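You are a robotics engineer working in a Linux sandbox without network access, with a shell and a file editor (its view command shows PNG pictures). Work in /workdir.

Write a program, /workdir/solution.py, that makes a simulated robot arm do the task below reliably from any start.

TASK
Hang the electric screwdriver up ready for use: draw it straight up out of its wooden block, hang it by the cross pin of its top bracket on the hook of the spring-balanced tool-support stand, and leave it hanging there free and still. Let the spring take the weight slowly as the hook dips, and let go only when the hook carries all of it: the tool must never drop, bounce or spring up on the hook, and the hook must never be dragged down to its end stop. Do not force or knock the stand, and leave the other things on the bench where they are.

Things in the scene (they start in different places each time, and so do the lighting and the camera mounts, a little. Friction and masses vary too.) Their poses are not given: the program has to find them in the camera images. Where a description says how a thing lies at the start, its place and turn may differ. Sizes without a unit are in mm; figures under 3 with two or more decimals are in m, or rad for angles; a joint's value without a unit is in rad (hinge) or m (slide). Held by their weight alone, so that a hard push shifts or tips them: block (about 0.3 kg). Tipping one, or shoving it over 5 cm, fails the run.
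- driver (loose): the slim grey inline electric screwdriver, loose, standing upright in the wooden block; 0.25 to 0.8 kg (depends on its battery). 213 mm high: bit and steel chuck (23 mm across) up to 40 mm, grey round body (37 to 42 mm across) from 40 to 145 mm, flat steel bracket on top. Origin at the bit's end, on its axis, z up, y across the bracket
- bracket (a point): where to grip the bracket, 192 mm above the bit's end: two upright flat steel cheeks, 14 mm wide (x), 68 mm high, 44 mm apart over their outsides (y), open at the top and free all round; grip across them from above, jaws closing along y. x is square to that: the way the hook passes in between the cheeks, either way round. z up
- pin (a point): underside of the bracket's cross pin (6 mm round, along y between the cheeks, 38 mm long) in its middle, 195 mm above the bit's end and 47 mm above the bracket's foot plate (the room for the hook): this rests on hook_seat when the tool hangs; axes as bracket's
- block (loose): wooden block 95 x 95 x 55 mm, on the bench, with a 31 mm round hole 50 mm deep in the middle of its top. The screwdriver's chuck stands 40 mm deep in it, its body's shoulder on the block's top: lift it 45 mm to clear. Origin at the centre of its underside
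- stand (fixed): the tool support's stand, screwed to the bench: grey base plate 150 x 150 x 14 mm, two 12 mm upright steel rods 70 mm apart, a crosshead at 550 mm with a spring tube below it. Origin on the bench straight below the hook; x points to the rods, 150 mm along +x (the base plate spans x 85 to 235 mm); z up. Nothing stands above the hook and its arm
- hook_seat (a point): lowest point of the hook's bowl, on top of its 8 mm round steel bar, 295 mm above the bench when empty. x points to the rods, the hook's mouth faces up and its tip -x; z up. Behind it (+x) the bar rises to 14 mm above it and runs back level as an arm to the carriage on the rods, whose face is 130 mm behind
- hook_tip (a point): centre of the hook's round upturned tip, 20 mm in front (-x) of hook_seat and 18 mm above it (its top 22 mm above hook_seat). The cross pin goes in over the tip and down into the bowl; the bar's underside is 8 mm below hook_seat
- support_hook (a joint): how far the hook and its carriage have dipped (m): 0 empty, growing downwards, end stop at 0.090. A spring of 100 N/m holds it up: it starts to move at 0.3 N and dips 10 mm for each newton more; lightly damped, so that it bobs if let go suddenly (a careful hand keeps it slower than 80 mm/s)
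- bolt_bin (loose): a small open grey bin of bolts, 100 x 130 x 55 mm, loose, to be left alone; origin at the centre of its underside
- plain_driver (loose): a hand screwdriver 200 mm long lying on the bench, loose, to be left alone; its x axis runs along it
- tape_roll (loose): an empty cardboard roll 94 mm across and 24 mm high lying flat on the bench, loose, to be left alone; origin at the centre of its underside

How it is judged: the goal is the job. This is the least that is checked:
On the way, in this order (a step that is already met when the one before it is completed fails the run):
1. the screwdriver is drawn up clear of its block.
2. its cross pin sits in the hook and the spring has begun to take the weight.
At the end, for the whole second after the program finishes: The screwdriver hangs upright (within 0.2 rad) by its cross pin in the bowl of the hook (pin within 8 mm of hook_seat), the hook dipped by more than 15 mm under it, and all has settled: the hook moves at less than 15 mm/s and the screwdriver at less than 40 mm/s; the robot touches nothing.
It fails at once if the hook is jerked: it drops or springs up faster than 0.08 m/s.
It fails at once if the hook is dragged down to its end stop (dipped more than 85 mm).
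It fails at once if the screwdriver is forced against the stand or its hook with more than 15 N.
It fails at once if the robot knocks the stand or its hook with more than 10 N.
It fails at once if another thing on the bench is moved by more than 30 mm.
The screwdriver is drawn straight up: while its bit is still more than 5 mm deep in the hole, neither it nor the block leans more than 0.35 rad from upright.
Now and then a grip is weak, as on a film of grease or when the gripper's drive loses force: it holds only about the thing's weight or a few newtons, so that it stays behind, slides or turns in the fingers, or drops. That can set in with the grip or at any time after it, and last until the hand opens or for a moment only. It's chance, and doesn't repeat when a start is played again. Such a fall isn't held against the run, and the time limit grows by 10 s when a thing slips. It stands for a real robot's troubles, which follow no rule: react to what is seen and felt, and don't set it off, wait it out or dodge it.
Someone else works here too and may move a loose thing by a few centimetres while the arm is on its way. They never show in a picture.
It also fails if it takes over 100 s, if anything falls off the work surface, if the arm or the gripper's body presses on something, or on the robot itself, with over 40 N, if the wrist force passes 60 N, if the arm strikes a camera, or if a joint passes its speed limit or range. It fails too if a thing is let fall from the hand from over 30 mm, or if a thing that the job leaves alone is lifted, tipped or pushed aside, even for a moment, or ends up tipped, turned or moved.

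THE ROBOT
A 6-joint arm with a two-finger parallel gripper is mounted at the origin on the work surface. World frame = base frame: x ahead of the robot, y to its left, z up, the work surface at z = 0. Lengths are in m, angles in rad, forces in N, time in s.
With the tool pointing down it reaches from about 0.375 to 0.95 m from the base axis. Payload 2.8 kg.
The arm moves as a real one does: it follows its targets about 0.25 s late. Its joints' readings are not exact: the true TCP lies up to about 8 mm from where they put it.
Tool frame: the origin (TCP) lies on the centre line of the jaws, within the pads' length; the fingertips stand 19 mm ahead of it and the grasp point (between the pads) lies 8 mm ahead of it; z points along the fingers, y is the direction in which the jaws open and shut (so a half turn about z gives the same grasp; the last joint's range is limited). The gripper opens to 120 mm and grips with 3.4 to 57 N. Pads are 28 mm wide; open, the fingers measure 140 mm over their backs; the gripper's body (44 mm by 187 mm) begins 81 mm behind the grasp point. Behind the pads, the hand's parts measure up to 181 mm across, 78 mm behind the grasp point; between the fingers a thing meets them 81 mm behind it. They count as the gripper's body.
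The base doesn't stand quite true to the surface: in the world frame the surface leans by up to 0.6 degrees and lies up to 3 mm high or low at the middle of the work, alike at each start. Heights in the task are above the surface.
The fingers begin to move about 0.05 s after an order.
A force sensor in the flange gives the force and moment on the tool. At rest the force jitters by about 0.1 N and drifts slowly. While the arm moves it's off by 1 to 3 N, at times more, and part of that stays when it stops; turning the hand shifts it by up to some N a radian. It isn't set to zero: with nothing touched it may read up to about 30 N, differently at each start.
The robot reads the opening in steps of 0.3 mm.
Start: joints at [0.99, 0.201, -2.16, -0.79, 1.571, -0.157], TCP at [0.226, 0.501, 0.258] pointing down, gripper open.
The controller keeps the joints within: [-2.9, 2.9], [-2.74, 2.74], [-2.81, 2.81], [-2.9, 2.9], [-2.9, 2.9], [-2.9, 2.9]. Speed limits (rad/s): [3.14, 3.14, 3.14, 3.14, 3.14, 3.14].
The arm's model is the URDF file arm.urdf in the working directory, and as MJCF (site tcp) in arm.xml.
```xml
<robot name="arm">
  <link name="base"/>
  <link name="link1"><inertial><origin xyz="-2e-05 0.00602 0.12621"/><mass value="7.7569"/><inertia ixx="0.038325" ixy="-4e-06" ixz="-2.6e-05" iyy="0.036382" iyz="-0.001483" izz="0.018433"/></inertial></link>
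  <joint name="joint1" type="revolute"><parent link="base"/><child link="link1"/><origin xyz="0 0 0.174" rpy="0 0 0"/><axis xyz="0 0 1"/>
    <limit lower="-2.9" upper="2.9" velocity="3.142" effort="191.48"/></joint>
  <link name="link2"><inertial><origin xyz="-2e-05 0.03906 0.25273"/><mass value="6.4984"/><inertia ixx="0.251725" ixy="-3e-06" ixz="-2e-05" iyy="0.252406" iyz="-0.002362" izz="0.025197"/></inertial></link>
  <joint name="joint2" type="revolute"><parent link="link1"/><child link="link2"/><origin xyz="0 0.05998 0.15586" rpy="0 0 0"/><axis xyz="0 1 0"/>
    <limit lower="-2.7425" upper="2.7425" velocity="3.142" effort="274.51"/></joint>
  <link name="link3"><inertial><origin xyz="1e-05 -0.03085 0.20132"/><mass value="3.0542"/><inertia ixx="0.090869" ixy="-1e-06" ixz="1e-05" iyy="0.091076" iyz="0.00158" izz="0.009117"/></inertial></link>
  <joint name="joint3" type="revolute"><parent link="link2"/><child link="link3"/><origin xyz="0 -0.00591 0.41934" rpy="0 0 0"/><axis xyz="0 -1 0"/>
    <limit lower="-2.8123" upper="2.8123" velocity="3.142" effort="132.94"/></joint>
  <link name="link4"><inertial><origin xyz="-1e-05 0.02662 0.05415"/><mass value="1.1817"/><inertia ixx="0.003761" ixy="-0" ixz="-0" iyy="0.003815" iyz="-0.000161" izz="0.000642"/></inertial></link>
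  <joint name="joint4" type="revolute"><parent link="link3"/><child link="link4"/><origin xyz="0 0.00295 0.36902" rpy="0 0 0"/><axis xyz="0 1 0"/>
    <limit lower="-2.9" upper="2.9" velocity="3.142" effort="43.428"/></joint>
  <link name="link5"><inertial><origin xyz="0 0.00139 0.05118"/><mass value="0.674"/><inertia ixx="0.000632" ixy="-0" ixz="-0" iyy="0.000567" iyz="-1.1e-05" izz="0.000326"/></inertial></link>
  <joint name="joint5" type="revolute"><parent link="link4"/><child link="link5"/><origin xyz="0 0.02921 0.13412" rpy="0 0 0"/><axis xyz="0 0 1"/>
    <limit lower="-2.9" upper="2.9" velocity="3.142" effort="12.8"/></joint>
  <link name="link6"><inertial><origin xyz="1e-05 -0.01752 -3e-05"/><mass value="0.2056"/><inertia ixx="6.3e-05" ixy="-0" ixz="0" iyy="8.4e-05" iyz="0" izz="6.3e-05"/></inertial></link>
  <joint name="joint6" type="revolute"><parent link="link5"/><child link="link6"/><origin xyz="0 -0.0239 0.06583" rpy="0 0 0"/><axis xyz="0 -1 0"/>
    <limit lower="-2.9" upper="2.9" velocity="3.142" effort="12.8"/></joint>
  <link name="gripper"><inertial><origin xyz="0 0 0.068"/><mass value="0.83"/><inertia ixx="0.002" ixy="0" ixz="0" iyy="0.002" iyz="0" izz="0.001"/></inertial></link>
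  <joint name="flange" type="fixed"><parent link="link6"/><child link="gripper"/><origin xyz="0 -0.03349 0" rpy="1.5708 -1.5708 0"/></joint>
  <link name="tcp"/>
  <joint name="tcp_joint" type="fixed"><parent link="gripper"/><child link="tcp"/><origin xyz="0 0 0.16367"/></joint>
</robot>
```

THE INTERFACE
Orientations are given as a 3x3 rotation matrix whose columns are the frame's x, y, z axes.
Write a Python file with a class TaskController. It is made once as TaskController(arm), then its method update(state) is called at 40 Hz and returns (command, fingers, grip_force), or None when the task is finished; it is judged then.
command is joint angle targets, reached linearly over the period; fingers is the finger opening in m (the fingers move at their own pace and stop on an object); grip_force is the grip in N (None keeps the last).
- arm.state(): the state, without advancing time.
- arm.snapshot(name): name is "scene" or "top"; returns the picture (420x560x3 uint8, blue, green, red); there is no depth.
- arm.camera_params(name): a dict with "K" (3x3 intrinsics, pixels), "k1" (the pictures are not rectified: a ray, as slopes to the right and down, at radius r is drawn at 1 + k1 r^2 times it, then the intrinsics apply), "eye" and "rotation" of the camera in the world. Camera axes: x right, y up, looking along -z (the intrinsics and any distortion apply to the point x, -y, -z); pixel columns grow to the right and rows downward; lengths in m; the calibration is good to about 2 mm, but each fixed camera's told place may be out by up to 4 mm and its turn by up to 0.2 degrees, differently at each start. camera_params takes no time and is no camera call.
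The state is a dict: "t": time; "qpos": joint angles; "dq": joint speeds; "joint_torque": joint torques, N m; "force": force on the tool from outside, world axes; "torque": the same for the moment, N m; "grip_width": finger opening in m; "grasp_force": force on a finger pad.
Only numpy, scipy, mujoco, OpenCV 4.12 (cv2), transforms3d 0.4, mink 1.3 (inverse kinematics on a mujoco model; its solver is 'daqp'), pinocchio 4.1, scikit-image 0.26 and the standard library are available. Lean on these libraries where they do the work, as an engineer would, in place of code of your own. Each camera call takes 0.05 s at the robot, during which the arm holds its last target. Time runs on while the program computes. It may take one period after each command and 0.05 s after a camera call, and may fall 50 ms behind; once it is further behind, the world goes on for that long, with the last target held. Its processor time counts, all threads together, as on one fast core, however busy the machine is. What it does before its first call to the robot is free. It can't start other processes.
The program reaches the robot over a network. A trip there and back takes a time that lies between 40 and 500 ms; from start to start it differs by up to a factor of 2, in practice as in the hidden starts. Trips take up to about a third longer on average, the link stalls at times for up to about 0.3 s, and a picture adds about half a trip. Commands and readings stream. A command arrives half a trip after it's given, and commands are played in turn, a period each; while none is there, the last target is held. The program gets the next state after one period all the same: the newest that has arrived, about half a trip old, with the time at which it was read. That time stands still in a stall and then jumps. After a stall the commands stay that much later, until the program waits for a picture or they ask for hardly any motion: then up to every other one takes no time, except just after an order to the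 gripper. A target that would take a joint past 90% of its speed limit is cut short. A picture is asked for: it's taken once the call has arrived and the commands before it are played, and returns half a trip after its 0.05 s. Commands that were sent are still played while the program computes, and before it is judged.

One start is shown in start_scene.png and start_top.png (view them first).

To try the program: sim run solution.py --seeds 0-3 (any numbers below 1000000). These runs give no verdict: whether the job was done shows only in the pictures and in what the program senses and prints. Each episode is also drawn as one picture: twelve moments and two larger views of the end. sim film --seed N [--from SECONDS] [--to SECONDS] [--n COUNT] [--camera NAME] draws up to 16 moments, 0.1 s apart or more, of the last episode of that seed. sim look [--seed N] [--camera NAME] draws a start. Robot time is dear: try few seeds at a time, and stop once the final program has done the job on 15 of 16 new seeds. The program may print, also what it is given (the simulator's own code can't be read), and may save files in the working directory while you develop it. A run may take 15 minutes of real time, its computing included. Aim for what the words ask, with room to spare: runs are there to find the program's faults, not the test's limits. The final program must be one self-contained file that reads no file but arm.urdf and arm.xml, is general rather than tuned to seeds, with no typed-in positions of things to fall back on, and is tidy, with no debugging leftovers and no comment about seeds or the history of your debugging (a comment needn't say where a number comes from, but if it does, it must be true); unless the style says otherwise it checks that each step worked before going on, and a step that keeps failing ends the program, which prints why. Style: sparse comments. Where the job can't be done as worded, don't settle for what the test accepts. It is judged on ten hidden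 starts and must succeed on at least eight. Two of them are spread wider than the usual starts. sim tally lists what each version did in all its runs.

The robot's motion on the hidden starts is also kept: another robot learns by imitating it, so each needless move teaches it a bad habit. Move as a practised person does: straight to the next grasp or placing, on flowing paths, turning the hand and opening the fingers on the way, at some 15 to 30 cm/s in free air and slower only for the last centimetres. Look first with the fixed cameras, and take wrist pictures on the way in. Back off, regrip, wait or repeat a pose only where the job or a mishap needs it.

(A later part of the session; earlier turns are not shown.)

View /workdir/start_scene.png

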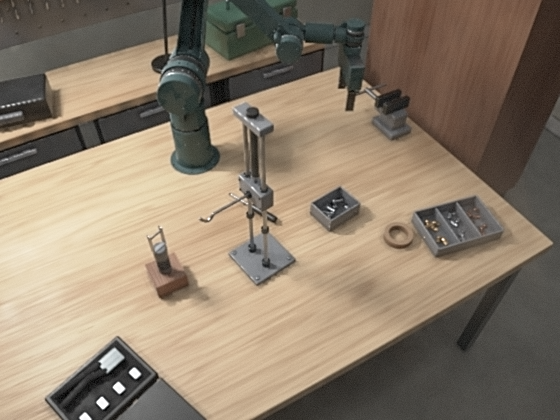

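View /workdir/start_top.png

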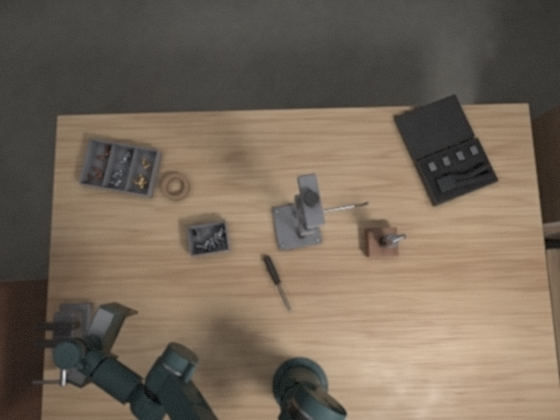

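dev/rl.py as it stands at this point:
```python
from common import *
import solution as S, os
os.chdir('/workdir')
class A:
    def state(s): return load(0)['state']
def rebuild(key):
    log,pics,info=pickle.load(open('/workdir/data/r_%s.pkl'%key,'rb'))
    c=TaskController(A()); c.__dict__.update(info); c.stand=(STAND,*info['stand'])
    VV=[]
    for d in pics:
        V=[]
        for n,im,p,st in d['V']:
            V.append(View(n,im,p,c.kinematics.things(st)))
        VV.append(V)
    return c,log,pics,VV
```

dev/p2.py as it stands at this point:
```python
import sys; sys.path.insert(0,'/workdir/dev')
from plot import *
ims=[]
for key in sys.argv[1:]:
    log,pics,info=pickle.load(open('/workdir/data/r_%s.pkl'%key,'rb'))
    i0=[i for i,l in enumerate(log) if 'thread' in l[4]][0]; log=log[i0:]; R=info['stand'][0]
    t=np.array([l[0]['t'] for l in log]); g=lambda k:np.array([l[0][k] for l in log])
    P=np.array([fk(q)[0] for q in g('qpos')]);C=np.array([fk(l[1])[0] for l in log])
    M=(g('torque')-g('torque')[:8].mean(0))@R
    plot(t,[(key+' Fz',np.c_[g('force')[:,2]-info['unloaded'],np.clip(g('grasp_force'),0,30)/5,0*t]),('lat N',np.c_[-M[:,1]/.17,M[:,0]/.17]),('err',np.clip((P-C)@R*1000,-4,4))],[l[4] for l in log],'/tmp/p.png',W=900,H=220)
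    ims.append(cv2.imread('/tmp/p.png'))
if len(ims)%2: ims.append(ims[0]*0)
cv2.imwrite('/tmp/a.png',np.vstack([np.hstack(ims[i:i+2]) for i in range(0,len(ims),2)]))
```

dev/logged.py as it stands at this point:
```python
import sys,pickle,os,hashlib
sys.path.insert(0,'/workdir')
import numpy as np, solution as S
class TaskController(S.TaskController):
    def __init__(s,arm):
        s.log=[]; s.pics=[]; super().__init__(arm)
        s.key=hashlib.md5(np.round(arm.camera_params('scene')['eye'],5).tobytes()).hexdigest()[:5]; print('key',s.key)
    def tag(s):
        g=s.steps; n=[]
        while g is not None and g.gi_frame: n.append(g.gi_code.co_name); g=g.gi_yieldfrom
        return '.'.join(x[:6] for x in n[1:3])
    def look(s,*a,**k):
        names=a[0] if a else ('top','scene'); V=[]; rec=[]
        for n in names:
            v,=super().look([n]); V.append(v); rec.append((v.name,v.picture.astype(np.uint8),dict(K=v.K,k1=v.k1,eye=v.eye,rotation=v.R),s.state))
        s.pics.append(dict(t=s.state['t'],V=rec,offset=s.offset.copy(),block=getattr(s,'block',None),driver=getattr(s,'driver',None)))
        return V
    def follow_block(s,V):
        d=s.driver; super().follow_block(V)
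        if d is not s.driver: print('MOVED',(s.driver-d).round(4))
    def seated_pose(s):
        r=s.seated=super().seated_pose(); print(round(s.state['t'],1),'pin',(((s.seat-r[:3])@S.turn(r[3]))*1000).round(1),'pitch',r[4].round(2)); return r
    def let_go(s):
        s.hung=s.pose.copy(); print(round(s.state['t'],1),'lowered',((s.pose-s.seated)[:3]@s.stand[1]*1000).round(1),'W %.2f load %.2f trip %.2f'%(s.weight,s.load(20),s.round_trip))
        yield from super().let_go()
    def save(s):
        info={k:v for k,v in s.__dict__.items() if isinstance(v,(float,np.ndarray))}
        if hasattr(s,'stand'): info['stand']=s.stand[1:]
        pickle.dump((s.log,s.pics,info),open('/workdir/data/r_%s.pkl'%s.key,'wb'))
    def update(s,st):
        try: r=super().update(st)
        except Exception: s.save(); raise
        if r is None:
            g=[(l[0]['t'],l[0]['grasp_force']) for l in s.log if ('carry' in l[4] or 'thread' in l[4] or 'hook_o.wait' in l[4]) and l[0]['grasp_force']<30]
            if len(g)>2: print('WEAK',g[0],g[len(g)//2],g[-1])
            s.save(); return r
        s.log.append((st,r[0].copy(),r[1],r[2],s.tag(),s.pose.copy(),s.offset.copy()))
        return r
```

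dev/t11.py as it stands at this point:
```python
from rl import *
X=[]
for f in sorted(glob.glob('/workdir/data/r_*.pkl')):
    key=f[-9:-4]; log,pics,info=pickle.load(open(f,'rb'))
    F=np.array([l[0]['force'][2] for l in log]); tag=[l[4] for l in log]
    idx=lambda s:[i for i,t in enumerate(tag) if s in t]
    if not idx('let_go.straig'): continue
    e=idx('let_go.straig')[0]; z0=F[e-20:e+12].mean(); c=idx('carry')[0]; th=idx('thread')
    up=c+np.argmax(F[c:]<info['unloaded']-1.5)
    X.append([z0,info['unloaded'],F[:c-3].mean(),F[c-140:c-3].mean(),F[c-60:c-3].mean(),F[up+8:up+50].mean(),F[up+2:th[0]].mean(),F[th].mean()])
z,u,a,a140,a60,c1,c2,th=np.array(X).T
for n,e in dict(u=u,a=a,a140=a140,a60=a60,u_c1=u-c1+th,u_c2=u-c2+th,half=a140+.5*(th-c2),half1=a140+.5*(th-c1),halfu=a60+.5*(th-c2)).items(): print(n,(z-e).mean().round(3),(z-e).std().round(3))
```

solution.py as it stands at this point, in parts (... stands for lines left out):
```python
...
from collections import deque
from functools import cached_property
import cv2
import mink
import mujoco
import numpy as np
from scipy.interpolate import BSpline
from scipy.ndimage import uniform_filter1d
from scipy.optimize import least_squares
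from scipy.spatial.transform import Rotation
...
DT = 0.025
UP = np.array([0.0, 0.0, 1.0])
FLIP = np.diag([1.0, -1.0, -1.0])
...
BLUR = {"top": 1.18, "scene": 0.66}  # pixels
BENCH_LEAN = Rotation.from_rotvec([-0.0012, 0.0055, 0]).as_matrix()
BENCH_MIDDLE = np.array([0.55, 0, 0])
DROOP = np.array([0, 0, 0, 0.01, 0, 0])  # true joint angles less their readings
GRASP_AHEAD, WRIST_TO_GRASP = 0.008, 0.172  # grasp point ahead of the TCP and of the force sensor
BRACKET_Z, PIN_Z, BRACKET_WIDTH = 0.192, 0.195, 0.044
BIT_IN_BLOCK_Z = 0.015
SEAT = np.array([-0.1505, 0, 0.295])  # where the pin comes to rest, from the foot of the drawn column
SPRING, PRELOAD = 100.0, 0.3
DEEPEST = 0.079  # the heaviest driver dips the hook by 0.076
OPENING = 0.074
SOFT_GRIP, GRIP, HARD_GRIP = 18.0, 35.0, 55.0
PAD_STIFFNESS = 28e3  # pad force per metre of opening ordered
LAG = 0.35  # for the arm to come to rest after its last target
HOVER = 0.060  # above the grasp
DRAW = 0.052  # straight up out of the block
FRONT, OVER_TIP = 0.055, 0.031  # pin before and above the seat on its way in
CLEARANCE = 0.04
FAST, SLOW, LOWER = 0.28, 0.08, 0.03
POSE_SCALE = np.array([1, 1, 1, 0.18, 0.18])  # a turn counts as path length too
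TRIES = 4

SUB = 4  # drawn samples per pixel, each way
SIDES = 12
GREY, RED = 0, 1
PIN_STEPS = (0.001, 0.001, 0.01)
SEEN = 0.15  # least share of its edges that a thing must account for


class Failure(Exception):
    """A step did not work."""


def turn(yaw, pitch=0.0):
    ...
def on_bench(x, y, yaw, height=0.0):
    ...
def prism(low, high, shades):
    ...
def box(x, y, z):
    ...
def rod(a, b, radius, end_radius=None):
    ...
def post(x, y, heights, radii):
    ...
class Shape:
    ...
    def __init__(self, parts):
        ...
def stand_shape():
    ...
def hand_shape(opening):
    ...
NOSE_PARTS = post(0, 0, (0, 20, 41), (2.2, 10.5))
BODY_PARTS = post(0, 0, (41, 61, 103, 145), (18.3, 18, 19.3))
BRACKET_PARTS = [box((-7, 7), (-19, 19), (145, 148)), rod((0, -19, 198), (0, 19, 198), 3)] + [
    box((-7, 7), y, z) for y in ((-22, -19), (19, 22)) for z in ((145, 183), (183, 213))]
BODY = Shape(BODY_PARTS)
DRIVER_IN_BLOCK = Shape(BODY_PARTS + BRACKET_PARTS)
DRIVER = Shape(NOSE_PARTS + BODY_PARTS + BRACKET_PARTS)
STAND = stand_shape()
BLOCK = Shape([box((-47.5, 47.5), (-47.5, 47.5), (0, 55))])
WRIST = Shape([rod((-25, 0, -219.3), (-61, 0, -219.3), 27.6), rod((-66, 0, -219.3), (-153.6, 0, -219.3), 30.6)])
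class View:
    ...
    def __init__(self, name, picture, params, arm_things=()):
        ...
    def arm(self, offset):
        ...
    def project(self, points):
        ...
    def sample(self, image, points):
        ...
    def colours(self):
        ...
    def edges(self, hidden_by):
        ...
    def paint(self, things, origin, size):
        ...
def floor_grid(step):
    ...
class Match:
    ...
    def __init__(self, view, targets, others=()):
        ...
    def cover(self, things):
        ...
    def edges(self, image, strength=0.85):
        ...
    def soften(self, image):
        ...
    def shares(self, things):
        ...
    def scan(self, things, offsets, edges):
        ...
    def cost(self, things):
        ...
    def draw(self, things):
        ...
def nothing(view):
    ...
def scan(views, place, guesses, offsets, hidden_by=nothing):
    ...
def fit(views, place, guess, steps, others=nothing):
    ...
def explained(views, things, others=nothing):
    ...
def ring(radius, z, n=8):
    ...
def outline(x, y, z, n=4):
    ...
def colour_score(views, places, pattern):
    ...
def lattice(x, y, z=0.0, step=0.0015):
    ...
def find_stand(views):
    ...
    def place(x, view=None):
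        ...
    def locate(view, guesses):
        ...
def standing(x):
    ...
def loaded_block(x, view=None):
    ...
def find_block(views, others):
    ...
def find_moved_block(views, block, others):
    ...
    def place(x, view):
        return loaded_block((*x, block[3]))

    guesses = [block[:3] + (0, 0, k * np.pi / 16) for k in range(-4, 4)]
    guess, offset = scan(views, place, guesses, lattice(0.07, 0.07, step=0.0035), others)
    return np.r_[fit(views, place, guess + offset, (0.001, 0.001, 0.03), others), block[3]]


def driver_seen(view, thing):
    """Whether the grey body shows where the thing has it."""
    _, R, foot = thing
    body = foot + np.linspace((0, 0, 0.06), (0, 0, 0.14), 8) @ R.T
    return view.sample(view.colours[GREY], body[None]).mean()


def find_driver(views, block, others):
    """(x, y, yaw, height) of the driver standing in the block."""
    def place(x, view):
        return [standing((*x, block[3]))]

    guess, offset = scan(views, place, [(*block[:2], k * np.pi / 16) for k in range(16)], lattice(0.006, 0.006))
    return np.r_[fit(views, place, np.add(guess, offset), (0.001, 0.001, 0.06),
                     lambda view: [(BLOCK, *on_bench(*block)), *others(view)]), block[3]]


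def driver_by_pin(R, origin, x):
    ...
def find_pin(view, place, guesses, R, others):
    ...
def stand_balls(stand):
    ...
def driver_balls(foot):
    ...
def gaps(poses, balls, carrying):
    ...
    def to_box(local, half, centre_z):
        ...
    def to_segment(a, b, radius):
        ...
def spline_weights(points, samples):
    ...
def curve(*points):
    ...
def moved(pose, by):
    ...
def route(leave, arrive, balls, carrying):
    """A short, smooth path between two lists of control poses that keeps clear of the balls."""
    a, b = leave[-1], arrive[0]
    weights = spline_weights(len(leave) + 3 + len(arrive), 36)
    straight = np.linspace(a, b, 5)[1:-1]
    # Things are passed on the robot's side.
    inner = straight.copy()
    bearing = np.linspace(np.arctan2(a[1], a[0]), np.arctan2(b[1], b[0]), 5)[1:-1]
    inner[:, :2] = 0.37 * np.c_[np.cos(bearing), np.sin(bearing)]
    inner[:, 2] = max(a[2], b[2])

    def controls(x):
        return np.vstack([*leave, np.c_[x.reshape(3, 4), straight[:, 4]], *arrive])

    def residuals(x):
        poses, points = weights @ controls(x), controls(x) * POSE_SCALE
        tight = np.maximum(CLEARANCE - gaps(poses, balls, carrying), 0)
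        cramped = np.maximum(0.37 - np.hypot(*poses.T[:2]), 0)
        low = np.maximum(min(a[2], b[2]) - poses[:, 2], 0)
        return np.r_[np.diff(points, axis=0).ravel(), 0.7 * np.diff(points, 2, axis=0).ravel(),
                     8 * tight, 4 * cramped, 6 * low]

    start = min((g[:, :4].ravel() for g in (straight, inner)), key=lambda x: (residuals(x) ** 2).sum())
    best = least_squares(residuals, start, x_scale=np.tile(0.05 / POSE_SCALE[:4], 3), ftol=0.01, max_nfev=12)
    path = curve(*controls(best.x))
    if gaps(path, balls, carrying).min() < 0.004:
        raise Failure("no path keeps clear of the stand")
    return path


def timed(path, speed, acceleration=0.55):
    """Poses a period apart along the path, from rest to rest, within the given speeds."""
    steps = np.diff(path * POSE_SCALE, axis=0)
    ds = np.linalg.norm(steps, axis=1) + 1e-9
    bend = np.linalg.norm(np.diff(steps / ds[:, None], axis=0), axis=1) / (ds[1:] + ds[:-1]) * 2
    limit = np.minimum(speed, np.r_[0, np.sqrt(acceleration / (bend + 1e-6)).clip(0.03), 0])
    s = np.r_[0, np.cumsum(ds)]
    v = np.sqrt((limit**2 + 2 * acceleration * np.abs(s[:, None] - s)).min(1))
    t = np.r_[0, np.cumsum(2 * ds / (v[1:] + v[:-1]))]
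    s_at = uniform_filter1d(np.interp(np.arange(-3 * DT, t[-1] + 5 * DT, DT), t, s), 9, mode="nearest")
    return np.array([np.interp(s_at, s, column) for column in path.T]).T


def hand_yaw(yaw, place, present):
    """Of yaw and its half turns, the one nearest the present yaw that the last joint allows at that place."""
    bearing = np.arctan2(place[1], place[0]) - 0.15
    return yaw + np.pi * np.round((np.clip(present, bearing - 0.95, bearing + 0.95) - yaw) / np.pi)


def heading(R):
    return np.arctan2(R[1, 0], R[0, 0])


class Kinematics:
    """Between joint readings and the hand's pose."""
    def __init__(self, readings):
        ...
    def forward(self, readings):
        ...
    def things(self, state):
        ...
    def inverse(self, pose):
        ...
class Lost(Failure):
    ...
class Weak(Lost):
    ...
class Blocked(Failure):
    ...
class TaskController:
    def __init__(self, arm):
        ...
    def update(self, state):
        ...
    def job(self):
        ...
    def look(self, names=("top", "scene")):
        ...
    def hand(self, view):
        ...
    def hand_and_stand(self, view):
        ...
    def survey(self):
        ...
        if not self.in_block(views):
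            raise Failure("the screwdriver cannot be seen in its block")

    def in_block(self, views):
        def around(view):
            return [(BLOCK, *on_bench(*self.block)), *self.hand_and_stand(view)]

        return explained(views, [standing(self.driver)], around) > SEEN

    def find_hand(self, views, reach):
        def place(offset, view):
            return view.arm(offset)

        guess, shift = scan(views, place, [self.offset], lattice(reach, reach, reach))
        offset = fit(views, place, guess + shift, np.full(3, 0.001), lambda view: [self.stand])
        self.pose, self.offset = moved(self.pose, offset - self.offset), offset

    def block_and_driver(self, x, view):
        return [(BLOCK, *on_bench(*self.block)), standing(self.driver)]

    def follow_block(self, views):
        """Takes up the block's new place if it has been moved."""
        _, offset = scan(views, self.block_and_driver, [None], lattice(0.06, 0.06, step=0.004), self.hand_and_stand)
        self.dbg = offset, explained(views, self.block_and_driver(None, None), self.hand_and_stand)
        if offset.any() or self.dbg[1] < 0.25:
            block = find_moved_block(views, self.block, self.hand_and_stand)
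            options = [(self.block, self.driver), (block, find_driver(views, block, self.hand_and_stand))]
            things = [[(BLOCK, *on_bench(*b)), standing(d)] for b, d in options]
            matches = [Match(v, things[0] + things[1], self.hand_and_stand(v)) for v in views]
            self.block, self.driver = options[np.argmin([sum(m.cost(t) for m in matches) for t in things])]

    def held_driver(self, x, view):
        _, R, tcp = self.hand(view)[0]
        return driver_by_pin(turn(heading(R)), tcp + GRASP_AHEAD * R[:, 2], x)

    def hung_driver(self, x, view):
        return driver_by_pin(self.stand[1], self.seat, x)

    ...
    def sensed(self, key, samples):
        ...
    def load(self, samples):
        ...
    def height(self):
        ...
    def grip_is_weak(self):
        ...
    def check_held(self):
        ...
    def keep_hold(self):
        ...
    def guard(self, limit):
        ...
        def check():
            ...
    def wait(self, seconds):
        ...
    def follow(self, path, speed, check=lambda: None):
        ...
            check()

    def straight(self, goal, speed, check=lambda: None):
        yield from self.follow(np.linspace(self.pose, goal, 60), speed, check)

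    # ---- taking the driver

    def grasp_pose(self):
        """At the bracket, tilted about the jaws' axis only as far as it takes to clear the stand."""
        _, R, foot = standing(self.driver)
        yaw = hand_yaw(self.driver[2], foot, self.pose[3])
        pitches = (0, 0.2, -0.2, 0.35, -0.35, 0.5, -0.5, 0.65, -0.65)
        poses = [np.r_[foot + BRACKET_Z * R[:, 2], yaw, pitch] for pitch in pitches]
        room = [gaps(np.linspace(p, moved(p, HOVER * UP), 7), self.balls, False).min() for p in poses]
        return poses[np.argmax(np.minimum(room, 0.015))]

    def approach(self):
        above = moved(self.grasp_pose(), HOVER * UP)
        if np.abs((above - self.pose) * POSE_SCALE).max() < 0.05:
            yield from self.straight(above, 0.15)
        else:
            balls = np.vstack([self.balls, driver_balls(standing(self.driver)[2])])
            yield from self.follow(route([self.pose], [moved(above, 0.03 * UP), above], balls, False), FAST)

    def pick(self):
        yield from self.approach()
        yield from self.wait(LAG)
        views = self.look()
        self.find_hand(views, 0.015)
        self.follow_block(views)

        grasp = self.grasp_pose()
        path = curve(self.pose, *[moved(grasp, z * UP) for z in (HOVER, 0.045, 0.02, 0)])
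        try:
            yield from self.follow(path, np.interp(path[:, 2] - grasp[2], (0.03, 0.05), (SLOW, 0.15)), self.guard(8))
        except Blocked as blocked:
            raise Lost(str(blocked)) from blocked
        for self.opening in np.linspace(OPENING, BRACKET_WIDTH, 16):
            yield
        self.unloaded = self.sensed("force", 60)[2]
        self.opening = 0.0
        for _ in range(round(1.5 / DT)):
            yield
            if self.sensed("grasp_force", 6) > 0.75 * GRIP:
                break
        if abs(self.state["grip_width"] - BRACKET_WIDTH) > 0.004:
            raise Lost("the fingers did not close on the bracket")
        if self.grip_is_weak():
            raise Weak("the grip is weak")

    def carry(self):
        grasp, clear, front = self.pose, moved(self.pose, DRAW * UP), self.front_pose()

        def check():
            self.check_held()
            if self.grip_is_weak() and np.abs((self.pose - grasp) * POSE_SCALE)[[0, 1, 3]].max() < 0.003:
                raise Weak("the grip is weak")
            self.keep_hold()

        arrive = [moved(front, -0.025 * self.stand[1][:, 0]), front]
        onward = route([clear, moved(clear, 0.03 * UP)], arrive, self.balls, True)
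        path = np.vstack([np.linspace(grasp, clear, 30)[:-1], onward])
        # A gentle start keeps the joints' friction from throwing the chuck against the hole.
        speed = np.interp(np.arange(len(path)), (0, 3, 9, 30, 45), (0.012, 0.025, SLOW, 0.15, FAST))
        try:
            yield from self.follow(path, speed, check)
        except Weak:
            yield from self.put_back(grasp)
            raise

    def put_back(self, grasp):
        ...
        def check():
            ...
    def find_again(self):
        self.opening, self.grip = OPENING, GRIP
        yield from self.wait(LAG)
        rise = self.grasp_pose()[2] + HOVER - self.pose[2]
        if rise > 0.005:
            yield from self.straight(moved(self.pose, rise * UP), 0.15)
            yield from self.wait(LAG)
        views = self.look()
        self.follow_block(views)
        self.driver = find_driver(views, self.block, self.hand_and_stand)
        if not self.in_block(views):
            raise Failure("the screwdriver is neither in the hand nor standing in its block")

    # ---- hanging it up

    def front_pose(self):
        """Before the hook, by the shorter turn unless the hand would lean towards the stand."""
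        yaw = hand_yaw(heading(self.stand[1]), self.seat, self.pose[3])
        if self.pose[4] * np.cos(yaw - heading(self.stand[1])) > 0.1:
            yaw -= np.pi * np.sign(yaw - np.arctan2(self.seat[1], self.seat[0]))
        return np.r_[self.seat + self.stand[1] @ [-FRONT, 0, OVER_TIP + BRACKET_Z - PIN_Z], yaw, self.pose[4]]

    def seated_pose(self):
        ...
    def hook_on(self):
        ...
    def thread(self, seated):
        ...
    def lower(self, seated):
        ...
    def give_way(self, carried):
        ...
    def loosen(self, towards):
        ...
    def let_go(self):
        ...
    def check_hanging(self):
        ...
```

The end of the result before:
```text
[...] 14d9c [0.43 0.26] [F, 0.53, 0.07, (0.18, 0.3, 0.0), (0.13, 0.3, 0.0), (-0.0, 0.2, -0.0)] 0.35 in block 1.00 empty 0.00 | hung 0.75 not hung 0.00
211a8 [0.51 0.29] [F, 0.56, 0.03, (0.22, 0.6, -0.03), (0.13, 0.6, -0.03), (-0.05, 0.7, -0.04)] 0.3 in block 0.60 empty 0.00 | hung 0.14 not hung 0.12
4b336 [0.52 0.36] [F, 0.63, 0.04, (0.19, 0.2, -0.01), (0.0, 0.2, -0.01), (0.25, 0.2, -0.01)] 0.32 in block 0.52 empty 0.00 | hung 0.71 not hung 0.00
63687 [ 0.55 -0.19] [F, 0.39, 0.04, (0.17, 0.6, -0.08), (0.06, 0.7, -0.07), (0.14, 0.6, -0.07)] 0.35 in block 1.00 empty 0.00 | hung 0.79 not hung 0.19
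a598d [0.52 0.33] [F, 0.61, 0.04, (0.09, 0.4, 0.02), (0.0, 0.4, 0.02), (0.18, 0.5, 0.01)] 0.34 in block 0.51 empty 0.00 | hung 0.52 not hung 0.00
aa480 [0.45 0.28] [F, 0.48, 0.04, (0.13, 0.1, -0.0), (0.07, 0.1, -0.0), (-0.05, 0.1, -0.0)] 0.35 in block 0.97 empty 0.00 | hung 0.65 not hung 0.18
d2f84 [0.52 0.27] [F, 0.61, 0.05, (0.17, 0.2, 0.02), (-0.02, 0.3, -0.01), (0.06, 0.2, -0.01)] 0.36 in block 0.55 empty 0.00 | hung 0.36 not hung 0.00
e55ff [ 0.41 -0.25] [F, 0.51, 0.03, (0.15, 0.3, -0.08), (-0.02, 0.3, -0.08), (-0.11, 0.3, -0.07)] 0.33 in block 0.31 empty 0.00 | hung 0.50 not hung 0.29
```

```bash
cd /workdir; python3 - <<'E'
s=open('solution.py').read()
def rep(a,b):
    global s
    assert a in s,a
    s=s.replace(a,b)
a=s.index("def driver_seen("); b=s.index("def find_driver(")
s=s[:a]+s[b:]
a=s.index("    def block_and_driver("); b=s.index("    def held_driver(")
s=s[:a]+'''    def follow_block(self, views):
        """Takes up the block's new place if it has been moved."""
        def place(x, view=None):
            return [(BLOCK, *on_bench(*x[0])), standing(x[1])]

        old = self.block, self.driver
        if scan(views, place, [old], lattice(0.06, 0.06, step=0.004), self.hand_and_stand)[1].any():
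            block = find_moved_block(views, self.block, self.hand_and_stand)
            new = block, find_driver(views, block, self.hand_and_stand)
            matches = [Match(v, place(old) + place(new), self.hand_and_stand(v)) for v in views]
            self.block, self.driver = min(old, new, key=lambda x: sum(m.cost(place(x)) for m in matches))

'''+s[b:]
rep('''        return explained(views, [standing(self.driver)], around) > SEEN
''','''        body = standing(self.driver)[2] + np.linspace(0.06 * UP, 0.14 * UP, 8)
        grey = views[1].sample(views[1].colours[GREY], body[None]).mean()
        return grey > 0.1 and explained(views, [standing(self.driver)], around) > SEEN
''')
rep("SEEN = 0.15","SEEN = 0.2")
open('solution.py','w').write(s)
E
cat > dev/faults.py <<'E'
import sys; sys.path[:0]=['/workdir','/workdir/dev']
import numpy as np, solution as S, logged
MODE=open('/workdir/dev/mode').read().strip()
class TaskController(logged.TaskController):
    on=None; n=0; tried=False
    def seated_pose(s):
        r=super().seated_pose()
        if MODE=='miss' and not s.tried: s.tried=True; r=S.moved(r,-.04*s.stand[1][:,0]+[0,0,0])
        return r
    def update(s,st):
        if s.on and MODE=='grease' and st['grasp_force']>1: st=dict(st,grasp_force=35.)
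        r=super().update(st)
        if r is None: return r
        tag=s.tag(); s.n+='carry' in tag
        if s.on is None and ((MODE in('close','grease') and r[1]==0) or (MODE=='draw' and s.n>18)): s.on=True
        if s.on and r[1]>.05: s.on=False
        return (r[0],r[1],7. if MODE=='draw' else 3.4) if s.on else r
E
for m in close:13 draw:10 grease:18 miss:11; do echo ${m%:*} > dev/mode; echo == $m; sim run dev/faults.py --seeds ${m#*:} | sed 's/peaks (forces.*limit)://'; done
```

```text
== close:13
seed 13: ran (29.29 s, 0.98 s of it while the program computed)
   {'wrist_N': 7.35, 'joint_speed': 0.48}
  printed:
    key ebff3
    Trying again: the grip is weak.
    18.0 pin [ 2.4 -0.   7. ] pitch 0.0
    23.9 lowered [  0.   -0.  -61.1] W 6.42 load 0.16 trip 0.18
    The screwdriver hangs still; the hook has dipped 62 mm.
seed 13 drawn, picture: /workdir/pics/film_63_13.png
1 run
== draw:10
seed 10: ran (29.1 s, 1.09 s of it while the program computed)
   {'wrist_N': 6.02, 'joint_speed': 0.48}
  printed:
    key e55ff
    Trying again: the grip is weak.
    18.7 pin [-0.6  0.   6.2] pitch 0.0
    23.5 lowered [ -0.   -0.  -49.8] W 5.22 load 0.12 trip 0.17
    The screwdriver hangs still; the hook has dipped 51 mm.
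    WEAK (8.1917, 6.99703149497509) (8.6917, 6.9828081876039505) (9.175, 6.996213644742966)
seed 10 drawn, picture: /workdir/pics/film_64_10.png
1 run
== grease:18
seed 18: ran (29.97 s, 1.26 s of it while the program computed)
   {'wrist_N': 8.64, 'joint_speed': 0.32}
  printed:
    key a598d
    Trying again: the screwdriver slipped out of the fingers.
    19.1 pin [ 2.  -0.   3.6] pitch 0.0
    24.3 lowered [ -0.   -0.  -71.2] W 7.39 load 0.27 trip 0.23
    The screwdriver hangs still; the hook has dipped 72 mm.
seed 18 drawn, picture: /workdir/pics/film_65_18.png
1 run
== miss:11
seed 11: ran (29.27 s, 0.88 s of it while the program computed)
   {'wrist_N': 5.18, 'joint_speed': 0.31}
  printed:
    key 35d1f
    11.8 pin [ 0.8 -0.   4.7] pitch 0.0
    Trying again: the pin did not meet the hook.
    19.2 pin [0.9 0.  5. ] pitch 0.0
    23.9 lowered [  0.    0.  -38.6] W 4.40 load 0.18 trip 0.20
    The screwdriver hangs still; the hook has dipped 40 mm.
seed 11 drawn, picture: /workdir/pics/film_66_11.png
1 run
```

```bash
cd /workdir/dev; cat > t7.py <<'E'
from rl import *
from multiprocessing import Pool
def work(k):
    rng=np.random.default_rng(k)
    while True:
        x=(rng.uniform(.44,.74),rng.uniform(-.18,.2),rng.uniform(.7,2.3)); d=np.array([rng.uniform(.3,.62),rng.uniform(.15,.45)*rng.choice([-1,1]),rng.uniform(-1,1),0])
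        st=on_bench(*x); seat=st[1]+st[0]@SEAT
        if np.linalg.norm(seat[:2]-d[:2])>.1 and np.linalg.norm(st[1][:2]-d[:2])>.16 and np.hypot(*seat[:2])>.42 and np.hypot(*d[:2])>.4: break
    c=TaskController(A()); c.stand=(STAND,*st); c.balls=stand_balls(c.stand); c.seat=seat; c.driver=d; P=[]
    c.state=dict(c.state,grip_width=.044,grasp_force=35.); c.history.clear(); c.history.append(c.state)
    try:
        for _ in c.approach(): P.append(c.pose)
        g=c.grasp_pose()
        for _ in c.straight(g,.1): P.append(c.pose)
        n=len(P)
        for _ in c.carry(): P.append(c.pose)
    except Failure as e: return k,str(e),np.round(x,2),d.round(2),c.grasp_pose().round(2)
    P=np.array(P); Q=np.array([c.kinematics.inverse(p) for p in P]); err=max(np.linalg.norm(c.kinematics.forward(q)[1]-p[:3]) for q,p in zip(Q,P))
    f=P[-1]; low=moved(f,st[0]@[FRONT,0,-.11]); 
    g1,g2=gaps(P[:n],c.balls,False).min(),gaps(P[n:-25],c.balls,True).min()
    g3=gaps(np.array([low]),c.balls[:-8],False).min()
    bad=g1<.014 or g2<.014 or g3<.02 or np.abs(Q[:,5]).max()>2.75 or np.abs(np.diff(Q,axis=0)).max()*40>2.4 or err>.001 or Q[:,2].min()<-2.68
    return (k,'odd' if bad else 'ok',np.round(x,2),d[:3].round(2),g[3:].round(2),np.round([g1,g2,g3,err],3),np.abs(Q[:,5]).max().round(2),Q[:,2].min().round(2),(np.abs(np.diff(Q,axis=0)).max()*40).round(1),len(P)/40)
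with Pool(4) as p: R=p.map(work,range(400))
for r in R:
    if r[1]!='ok': print(*r)
print(sum(r[1]=='ok' for r in R), 'tilted',sum(r[1]=='ok' and r[4][1]!=0 for r in R), max(r[-1] for r in R if r[1]=='ok'))
E
OPENBLAS_NUM_THREADS=1 python3 t7.py
```

```text
2 odd [ 0.52 -0.07  2.  ] [ 0.33  0.33 -0.62] [2.52 0.  ] [0.263 0.031 0.021 0.068] 2.85 -2.42 1.6 7.775
4 odd [0.72 0.01 2.26] [ 0.33 -0.33  0.6 ] [0.6 0. ] [0.223 0.039 0.019 0.   ] 1.58 -2.54 1.1 8.825
11 no path keeps clear of the stand [ 0.52 -0.13  1.96] [0.51 0.3  0.1  0.  ] [0.52 0.3  0.21 0.1  0.  ]
20 no path keeps clear of the stand [ 0.52 -0.    0.89] [ 0.47 -0.27 -0.8   0.  ] [ 0.47 -0.27  0.21 -0.8   0.  ]
35 no path keeps clear of the stand [ 0.54 -0.01  2.2 ] [ 0.6   0.18 -0.09  0.  ] [ 0.6   0.18  0.21 -0.09  0.  ]
36 no path keeps clear of the stand [ 0.49 -0.03  2.13] [ 0.43 -0.35  0.07  0.  ] [ 0.43 -0.35  0.21  0.07  0.  ]
44 odd [ 0.48 -0.08  1.35] [ 0.61  0.2  -0.67] [2.47 0.  ] [0.061 0.031 0.079 0.057] 2.85 -2.36 1.4 8.35
56 no path keeps clear of the stand [ 0.66 -0.17  2.27] [ 0.53 -0.31  0.21  0.  ] [ 0.53 -0.31  0.21  0.21  0.  ]
63 no path keeps clear of the stand [ 0.53 -0.02  2.28] [ 0.46 -0.3  -0.64  0.  ] [ 0.46 -0.3   0.21 -0.64  0.  ]
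81 no path keeps clear of the stand [ 0.57 -0.1   2.16] [ 0.5  -0.28 -0.07  0.  ] [ 0.5  -0.28  0.21 -0.07  0.  ]
85 odd [ 0.45 -0.    1.44] [ 0.45  0.41 -0.54] [2.6 0. ] [0.148 0.025 0.082 0.056] 2.85 -2.56 1.6 7.925
88 odd [0.5  0.09 1.8 ] [ 0.52  0.35 -0.65] [2.49 0.  ] [0.048 0.032 0.071 0.   ] 2.85 -2.46 1.3 7.55
103 no path keeps clear of the stand [ 0.53 -0.09  0.99] [ 0.58 -0.41 -0.42  0.  ] [ 0.58 -0.41  0.21 -0.42  0.  ]
113 no path keeps clear of the stand [ 0.46 -0.12  0.93] [ 0.5  -0.29 -0.01  0.  ] [ 0.5  -0.29  0.21 -0.01  0.  ]
124 odd [0.68 0.12 2.25] [ 0.54  0.35 -0.64] [2.5 0. ] [0.181 0.034 0.037 0.   ] 2.83 -2.18 1.3 7.625
127 odd [ 0.46 -0.1   1.18] [ 0.59 -0.24  0.92] [ 0.92 -0.2 ] [0.01  0.018 0.117 0.   ] 2.13 -2.44 1.1 8.4
129 no path keeps clear of the stand [ 0.56 -0.09  2.14] [ 0.59 -0.38  0.82  0.  ] [ 0.59 -0.38  0.21  0.82  0.  ]
135 no path keeps clear of the stand [ 0.6  -0.07  2.14] [0.62 0.22 0.82 0.  ] [0.62 0.22 0.21 0.82 0.  ]
145 odd [ 0.62 -0.08  2.09] [ 0.37  0.41 -0.46] [2.68 0.  ] [0.357 0.027 0.018 0.   ] 2.0 -2.26 1.6 8.85
162 odd [ 0.46 -0.09  1.73] [ 0.56  0.15 -0.52] [2.62 0.  ] [0.06  0.032 0.039 0.07 ] 2.85 -2.44 1.3 8.2
170 odd [0.46 0.07 1.78] [ 0.58  0.42 -0.84] [2.3 0. ] [0.082 0.027 0.067 0.046] 2.85 -2.56 1.4 8.175
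173 odd [0.51 0.16 2.21] [0.6  0.42 0.77] [0.77 0.  ] [0.014 0.015 0.045 0.   ] 2.36 -2.42 1.1 8.075
176 no path keeps clear of the stand [ 0.71 -0.12  2.19] [0.58 0.4  0.64 0.  ] [0.58 0.4  0.21 0.64 0.  ]
185 odd [0.51 0.02 1.28] [ 0.42  0.25 -0.95] [2.19 0.  ] [0.131 0.031 0.1   0.   ] 2.83 -2.46 1.4 7.075
186 odd [0.6  0.06 2.1 ] [ 0.53  0.33 -0.49] [2.65 0.  ] [0.14  0.034 0.042 0.014] 2.85 -2.2 1.3 7.775
190 no path keeps clear of the stand [ 0.6  -0.15  2.28] [ 0.51 -0.33  0.23  0.  ] [ 0.51 -0.33  0.21  0.23  0.  ]
195 no path keeps clear of the stand [ 0.45 -0.15  1.95] [ 0.4  -0.33 -0.67  0.  ] [ 0.4  -0.33  0.21 -0.67  0.  ]
206 no path keeps clear of the stand [ 0.7  -0.03  2.3 ] [0.4  0.42 0.7  0.  ] [0.4  0.42 0.21 0.7  0.  ]
215 no path keeps clear of the stand [ 0.71 -0.16  2.29] [ 0.57 -0.31 -0.09  0.  ] [ 0.57 -0.31  0.21 -0.09  0.  ]
220 no path keeps clear of the stand [ 0.71 -0.11  2.13] [ 0.59 -0.25  0.17  0.  ] [ 0.59 -0.25  0.21  0.17  0.  ]
221 no path keeps clear of the stand [ 0.58 -0.08  2.14] [ 0.51 -0.25 -0.4   0.  ] [ 0.52 -0.25  0.21 -0.4   0.  ]
225 no path keeps clear of the stand [ 0.62 -0.02  2.3 ] [ 0.37 -0.35 -0.2   0.  ] [ 0.37 -0.35  0.21 -0.2   0.  ]
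230 odd [0.44 0.02 2.16] [0.62 0.27 0.98] [0.98 0.2 ] [0.037 0.026 0.014 0.   ] 0.64 -2.18 0.8 8.75
236 odd [ 0.69 -0.06  2.17] [ 0.54  0.27 -0.78] [2.36 0.  ] [0.262 0.027 0.016 0.   ] 2.04 -2.2 1.2 8.65
241 odd [ 0.51 -0.05  1.88] [ 0.44  0.22 -0.86] [2.29 0.  ] [0.156 0.034 0.038 0.056] 2.85 -2.39 1.3 7.575
244 no path keeps clear of the stand [ 0.47 -0.01  1.24] [ 0.51 -0.22 -0.14  0.  ] [ 0.51 -0.22  0.21 -0.14  0.  ]
265 no path keeps clear of the stand [ 0.53 -0.15  1.99] [ 0.53  0.39 -0.92  0.  ] [0.54 0.39 0.21 2.22 0.  ]
266 no path keeps clear of the stand [ 0.5  -0.    2.16] [ 0.38  0.25 -0.33  0.  ] [ 0.39  0.25  0.21 -0.33  0.  ]
288 odd [ 0.66 -0.04  2.17] [ 0.58  0.2  -0.24] [-0.24  0.  ] [0.142 0.031 0.018 0.   ] 0.6 -2.21 0.7 8.05
301 no path keeps clear of the stand [ 0.56 -0.1   1.26] [ 0.6  -0.42 -0.8   0.  ] [ 0.6  -0.42  0.21 -0.8   0.  ]
306 no path keeps clear of the stand [ 0.45 -0.18  1.61] [ 0.37  0.43 -0.17  0.  ] [ 0.37  0.43  0.21 -0.17  0.  ]
309 no path keeps clear of the stand [ 0.51 -0.16  2.27] [0.5  0.22 0.06 0.  ] [0.5  0.22 0.21 0.06 0.  ]
316 no path keeps clear of the stand [ 0.74 -0.16  2.24] [ 0.47 -0.18 -0.23  0.  ] [ 0.47 -0.18  0.21 -0.23  0.  ]
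317 no path keeps clear of the stand [ 0.72 -0.1   2.27] [ 0.56 -0.19 -0.78  0.  ] [ 0.56 -0.19  0.21 -0.78  0.  ]
329 no path keeps clear of the stand [ 0.51 -0.08  1.  ] [ 0.62 -0.29  0.86  0.  ] [ 0.62 -0.29  0.21  0.86  0.  ]
336 no path keeps clear of the stand [ 0.72 -0.05  2.24] [0.32 0.28 0.28 0.  ] [0.32 0.28 0.21 0.28 0.  ]
337 no path keeps clear of the stand [ 0.45 -0.07  1.94] [0.59 0.34 0.76 0.  ] [0.59 0.34 0.21 0.76 0.  ]
344 no path keeps clear of the stand [ 0.65 -0.02  2.26] [ 0.42 -0.43 -0.14  0.  ] [ 0.42 -0.43  0.21 -0.14  0.  ]
378 no path keeps clear of the stand [ 0.51 -0.13  2.26] [0.56 0.31 0.95 0.  ] [0.56 0.31 0.21 0.95 0.  ]
389 no path keeps clear of the stand [0.44 0.02 1.37] [ 0.51  0.17 -0.97  0.  ] [0.51 0.17 0.21 2.17 0.2 ]
391 no path keeps clear of the stand [0.44 0.18 1.58] [0.56 0.38 0.17 0.  ] [ 0.56  0.38  0.21  0.17 -0.5 ]
392 no path keeps clear of the stand [ 0.52 -0.02  2.16] [0.36 0.33 0.24 0.  ] [0.36 0.33 0.21 0.24 0.  ]
348 tilted 1 9.525
```

```bash
cd /workdir; python3 - <<'E'
s=open('solution.py').read()
def rep(a,b):
    global s
    assert a in s,a
    s=s.replace(a,b)
a=s.index("def hand_yaw("); b=s.index("def heading(")
s=s[:a]+'''def last_joint(poses):
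    """Roughly the last joint's angle."""
    return np.arctan2(poses[..., 1], poses[..., 0]) - 0.18 - poses[..., 3]


def half_turns(place, yaw, pitch):
    """The poses at the place, half a turn apart, that the last joint allows."""
    poses = np.array([(*place, yaw + k * np.pi, pitch) for k in range(-2, 3)])
    return poses[np.abs(last_joint(poses)) < 2.5]


'''+s[b:]
a=s.index("    def grasp_pose(self):"); b=s.index("    def approach(")
s=s[:a]+'''    def choose_poses(self):
        """At the bracket and before the hook: with the least turning, and tilted only to clear the stand."""
        def room(pose, *moves):
            return gaps(np.array([moved(pose, m) for m in moves]), balls, False).min()

        _, R, foot = standing(self.driver)
        before = self.seat + self.stand[1] @ [-FRONT, 0, OVER_TIP + BRACKET_Z - PIN_Z]
        on_hook = [self.seat - before + z * UP for z in (OVER_TIP, 0, -0.04, -DEEPEST)]
        options = []
        for pitch in (0, 0.2, -0.2, 0.35, -0.35, 0.5, -0.5, 0.65, -0.65):
            for grasp in half_turns(foot + BRACKET_Z * R[:, 2], self.driver[2], pitch):
                balls = self.balls
                lacking = max(0.015 - room(grasp, *np.linspace(0, HOVER * UP, 7)), 0)
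                balls = self.balls[self.balls[:, 3] > HOOK_RADIUS]
                for front in half_turns(before, heading(self.stand[1]), pitch):
                    turning = np.abs(np.diff(last_joint(np.array([self.pose, grasp, front])))).sum()
                    turning += abs(grasp[3] - self.pose[3]) + abs(front[3] - grasp[3])
                    cost = 5000 * (lacking + max(0.025 - room(front, *on_hook), 0)) + 40 * abs(pitch) + turning
                    options.append((cost, grasp, front))
        _, self.grasp, self.front = min(options, key=lambda option: option[0])

'''+s[b:]
rep("        def room(pose, *moves):","        def room(pose, moves, balls):")
rep('''                balls = self.balls
                lacking = max(0.015 - room(grasp, *np.linspace(0, HOVER * UP, 7)), 0)
                balls = self.balls[self.balls[:, 3] > HOOK_RADIUS]
''','''                lacking = max(0.015 - room(grasp, np.linspace(0, HOVER * UP, 7), self.balls), 0)
''')
rep("room(front, *on_hook)","room(front, on_hook, column)")
rep("        options = []\n","        column, options = self.balls[self.balls[:, 3] >= 0.01], []\n")
rep("        above = moved(self.grasp_pose(), HOVER * UP)","        self.choose_poses()\n        above = moved(self.grasp, HOVER * UP)")
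rep('''        self.follow_block(views)

        grasp = self.grasp_pose()
''','''        if self.follow_block(views):
            self.choose_poses()
            if np.abs((moved(self.grasp, HOVER * UP) - self.pose)[3:]).max() > 0.15:
                yield from self.approach()

        grasp = self.grasp
''')
rep('''        """Takes up the block's new place if it has been moved."""''','''        """Whether the block has been moved; if so, takes up its new place."""''')
rep('''sum(m.cost(place(x)) for m in matches))
''','''sum(m.cost(place(x)) for m in matches))
        return self.block is not old[0]
''')
rep("moved(self.pose, DRAW * UP), self.front_pose()","moved(self.pose, DRAW * UP), self.front")
rep("self.grasp_pose()[2]","self.grasp[2]")
a=s.index("    def front_pose(self):"); b=s.index("    def seated_pose(")
s=s[:a]+s[b:]
rep('''    inner[:, 2] = max(a[2], b[2])
''','''    inner[:, 2] = max(a[2], b[2])
    guesses = [(g + (0, 0, z, 0, 0))[:, :4].ravel() for g in (straight, inner) for z in (0, 0.15)]
''')
rep('''        return np.r_[np.diff(points, axis=0)''','''        wound = np.maximum(np.abs(last_joint(poses)) - 2.5, 0)
        return np.r_[np.diff(points, axis=0)''')
rep("4 * cramped, 6 * low]","4 * cramped, 6 * low, wound]")
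a=s.index("    start = min((g[:, :4]"); b=s.index("def timed(")
s=s[:a]+'''    best, widest = None, 0.004
    for guess in sorted(guesses, key=lambda x: (residuals(x) ** 2).sum()):
        x = least_squares(residuals, guess, x_scale=np.tile(0.05 / POSE_SCALE[:4], 3), ftol=0.01, max_nfev=14).x
        path = curve(*controls(x))
        gap = gaps(path, balls, carrying)
        if gap.min() > widest:
            best, widest = path, gap.min()
        if widest > min(0.025, gap[0] - 0.002, gap[-1] - 0.002, ) > 0:
            break
    if best is None:
        raise Failure("no path keeps clear of the stand")
    return best


'''.replace(", ) > 0",") > 0")+s[b:]
open('solution.py','w').write(s)
s=open('dev/t7.py').read()
s=s.replace("c.grasp_pose()","c.grasp").replace("f=P[-1];","f=c.front;")
open('dev/t7.py','w').write(s)
s=open('dev/logged.py').read()
s=s.replace("super().follow_block(V)","r=super().follow_block(V)").replace("(s.driver-d).round(4))\n","(s.driver-d).round(4))\n        return r\n")
open('dev/logged.py','w').write(s)
E
cd dev; OPENBLAS_NUM_THREADS=1 python3 t7.py; cat > t13.py <<'E'
from rl import *
for f in sorted(glob.glob('/workdir/data/r_*.pkl')):
    c,log,pics,VV=rebuild(f[-9:-4]); c.pose=TaskController(A()).pose
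    if len(c.driver)<4: c.driver=np.r_[c.driver,0]
    t=time.time(); c.choose_poses(); print(c.grasp[3:].round(2),c.front[3].round(2),round(time.time()-t,3),end=' | ')
E
python3 t13.py
```

```text
4 odd [0.72 0.01 2.26] [ 0.33 -0.33  0.6 ] [0.6 0.5] [0.199 0.039 0.055 0.61 ] 1.32 -2.62 92.5 8.875
34 odd [0.71 0.02 2.24] [0.59 0.35 0.52] [0.52 0.5 ] [0.197 0.032 0.057 0.165] 0.51 -2.18 66.0 8.3
35 odd [ 0.54 -0.01  2.2 ] [ 0.6   0.18 -0.09] [-0.09  0.35] [0.007 0.01  0.028 0.   ] 0.48 -2.18 0.7 8.575
56 odd [ 0.66 -0.17  2.27] [ 0.53 -0.31  0.21] [-2.93  0.65] [0.072 0.046 0.04  0.658] 2.15 -2.37 109.7 9.25
113 no path keeps clear of the stand [ 0.46 -0.12  0.93] [ 0.5  -0.29 -0.01  0.  ] [ 0.5  -0.29  0.21 -0.01  0.  ]
127 odd [ 0.46 -0.1   1.18] [ 0.59 -0.24  0.92] [ 0.92 -0.2 ] [0.01  0.018 0.117 0.   ] 2.13 -2.47 1.0 8.475
173 odd [0.51 0.16 2.21] [0.6  0.42 0.77] [0.77 0.  ] [0.014 0.015 0.045 0.   ] 0.78 -2.18 0.8 7.625
176 odd [ 0.71 -0.12  2.19] [0.58 0.4  0.64] [0.64 0.65] [0.359 0.027 0.059 0.672] 0.37 -2.18 139.6 8.875
190 odd [ 0.6  -0.15  2.28] [ 0.51 -0.33  0.23] [0.23 0.65] [0.015 0.015 0.038 0.608] 0.87 -2.62 131.0 8.35
195 no path keeps clear of the stand [ 0.45 -0.15  1.95] [ 0.4  -0.33 -0.67  0.  ] [ 0.4  -0.33  0.21 -0.67  0.65]
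206 odd [ 0.7  -0.03  2.3 ] [0.4  0.42 0.7 ] [0.7  0.65] [0.365 0.026 0.06  0.637] 0.4 -2.62 141.1 8.15
215 odd [ 0.71 -0.16  2.29] [ 0.57 -0.31 -0.09] [-0.09  0.65] [0.009 0.009 0.043 0.716] 0.51 -2.62 168.2 8.225
220 odd [ 0.71 -0.11  2.13] [ 0.59 -0.25  0.17] [-2.97  0.5 ] [0.07  0.048 0.047 0.608] 2.38 -2.62 131.1 9.025
225 odd [ 0.62 -0.02  2.3 ] [ 0.37 -0.35 -0.2 ] [-0.2   0.65] [0.056 0.043 0.058 0.057] 0.5 -2.34 39.2 8.375
236 odd [ 0.69 -0.06  2.17] [ 0.54  0.27 -0.78] [-0.78  0.5 ] [0.181 0.029 0.05  0.149] 0.89 -2.18 40.6 8.3
309 odd [ 0.51 -0.16  2.27] [0.5  0.22 0.06] [0.06 0.65] [0.163 0.037 0.032 0.599] 0.2 -2.62 123.5 7.725
316 odd [ 0.74 -0.16  2.24] [ 0.47 -0.18 -0.23] [-0.23  0.65] [0.051 0.037 0.05  0.699] 0.36 -2.62 163.9 8.075
317 odd [ 0.72 -0.1   2.27] [ 0.56 -0.19 -0.78] [-0.78  0.65] [0.023 0.023 0.053 0.675] 0.37 -2.62 148.1 7.95
336 odd [ 0.72 -0.05  2.24] [0.32 0.28 0.28] [0.28 0.5 ] [0.36  0.032 0.044 0.629] 0.44 -2.18 110.2 7.875
378 odd [ 0.51 -0.13  2.26] [0.56 0.31 0.95] [0.95 0.65] [0.278 0.038 0.036 0.591] 0.39 -2.62 92.5 7.75
386 odd [ 0.51 -0.04  1.94] [ 0.52 -0.43  0.5 ] [ 0.5  -0.35] [0.035 0.075 0.051 0.   ] 2.56 -2.68 1.1 8.175
391 odd [0.44 0.18 1.58] [0.56 0.38 0.17] [ 0.17 -0.5 ] [0.018 0.018 0.123 0.   ] 2.13 -2.74 1.8 7.55
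395 odd [0.46 0.07 2.13] [ 0.45 -0.4   0.95] [ 0.95 -0.35] [0.033 0.073 0.049 0.   ] 2.57 -2.71 0.9 8.3
377 tilted 58 9.525
[-0.65  0.  ] -1.61 0.007 | [0.16 0.  ] -1.31 0.007 | [-0.3  0. ] -1.83 0.014 | [-0.36  0.  ] -1.82 0.013 | [0.18 0.  ] 1.13 0.013 | [-0.22  0.  ] -1.7 0.007 | [0.28 0.  ] 0.92 0.013 | [0.06 0.  ] 1.54 0.014 | [0.18 0.  ] -1.59 0.012 | [ 0.1  -0.65] 1.15 0.007 | [-0.54  0.  ] -2.22 0.014 | [-0.4  0. ] -1.15 0.007 | [-0.58  0.  ] -1.42 0.013 | [-0.33  0.  ] 0.95 0.007 | [0.45 0.  ] 1.42 0.013 | [0.36 0.  ] 1.74 0.013 | [0.64 0.  ] 1.43 0.013 | [-0.04  0.  ] 1.01 0.007 | [0.22 0.  ] -1.57 0.007 | [-0.61  0.  ] -2.09 0.014 | [-0.19  0.  ] 0.82 0.007 | [-0.18  0.  ] 0.97 0.007 | [-0.16  0.  ] -1.69 0.013 | [-0.23  0.  ] -2.19 0.013 | [-0.27  0.  ] -1.65 0.007 | [0.62 0.  ] 1.73 0.007 | [0.15 0.  ] -1.67 0.008 | [-0.07  0.  ] 1.58 0.013 | [-0.33  0.  ] -1.72 0.007 | [-0.1  0. ] -1.12 0.007 |
```

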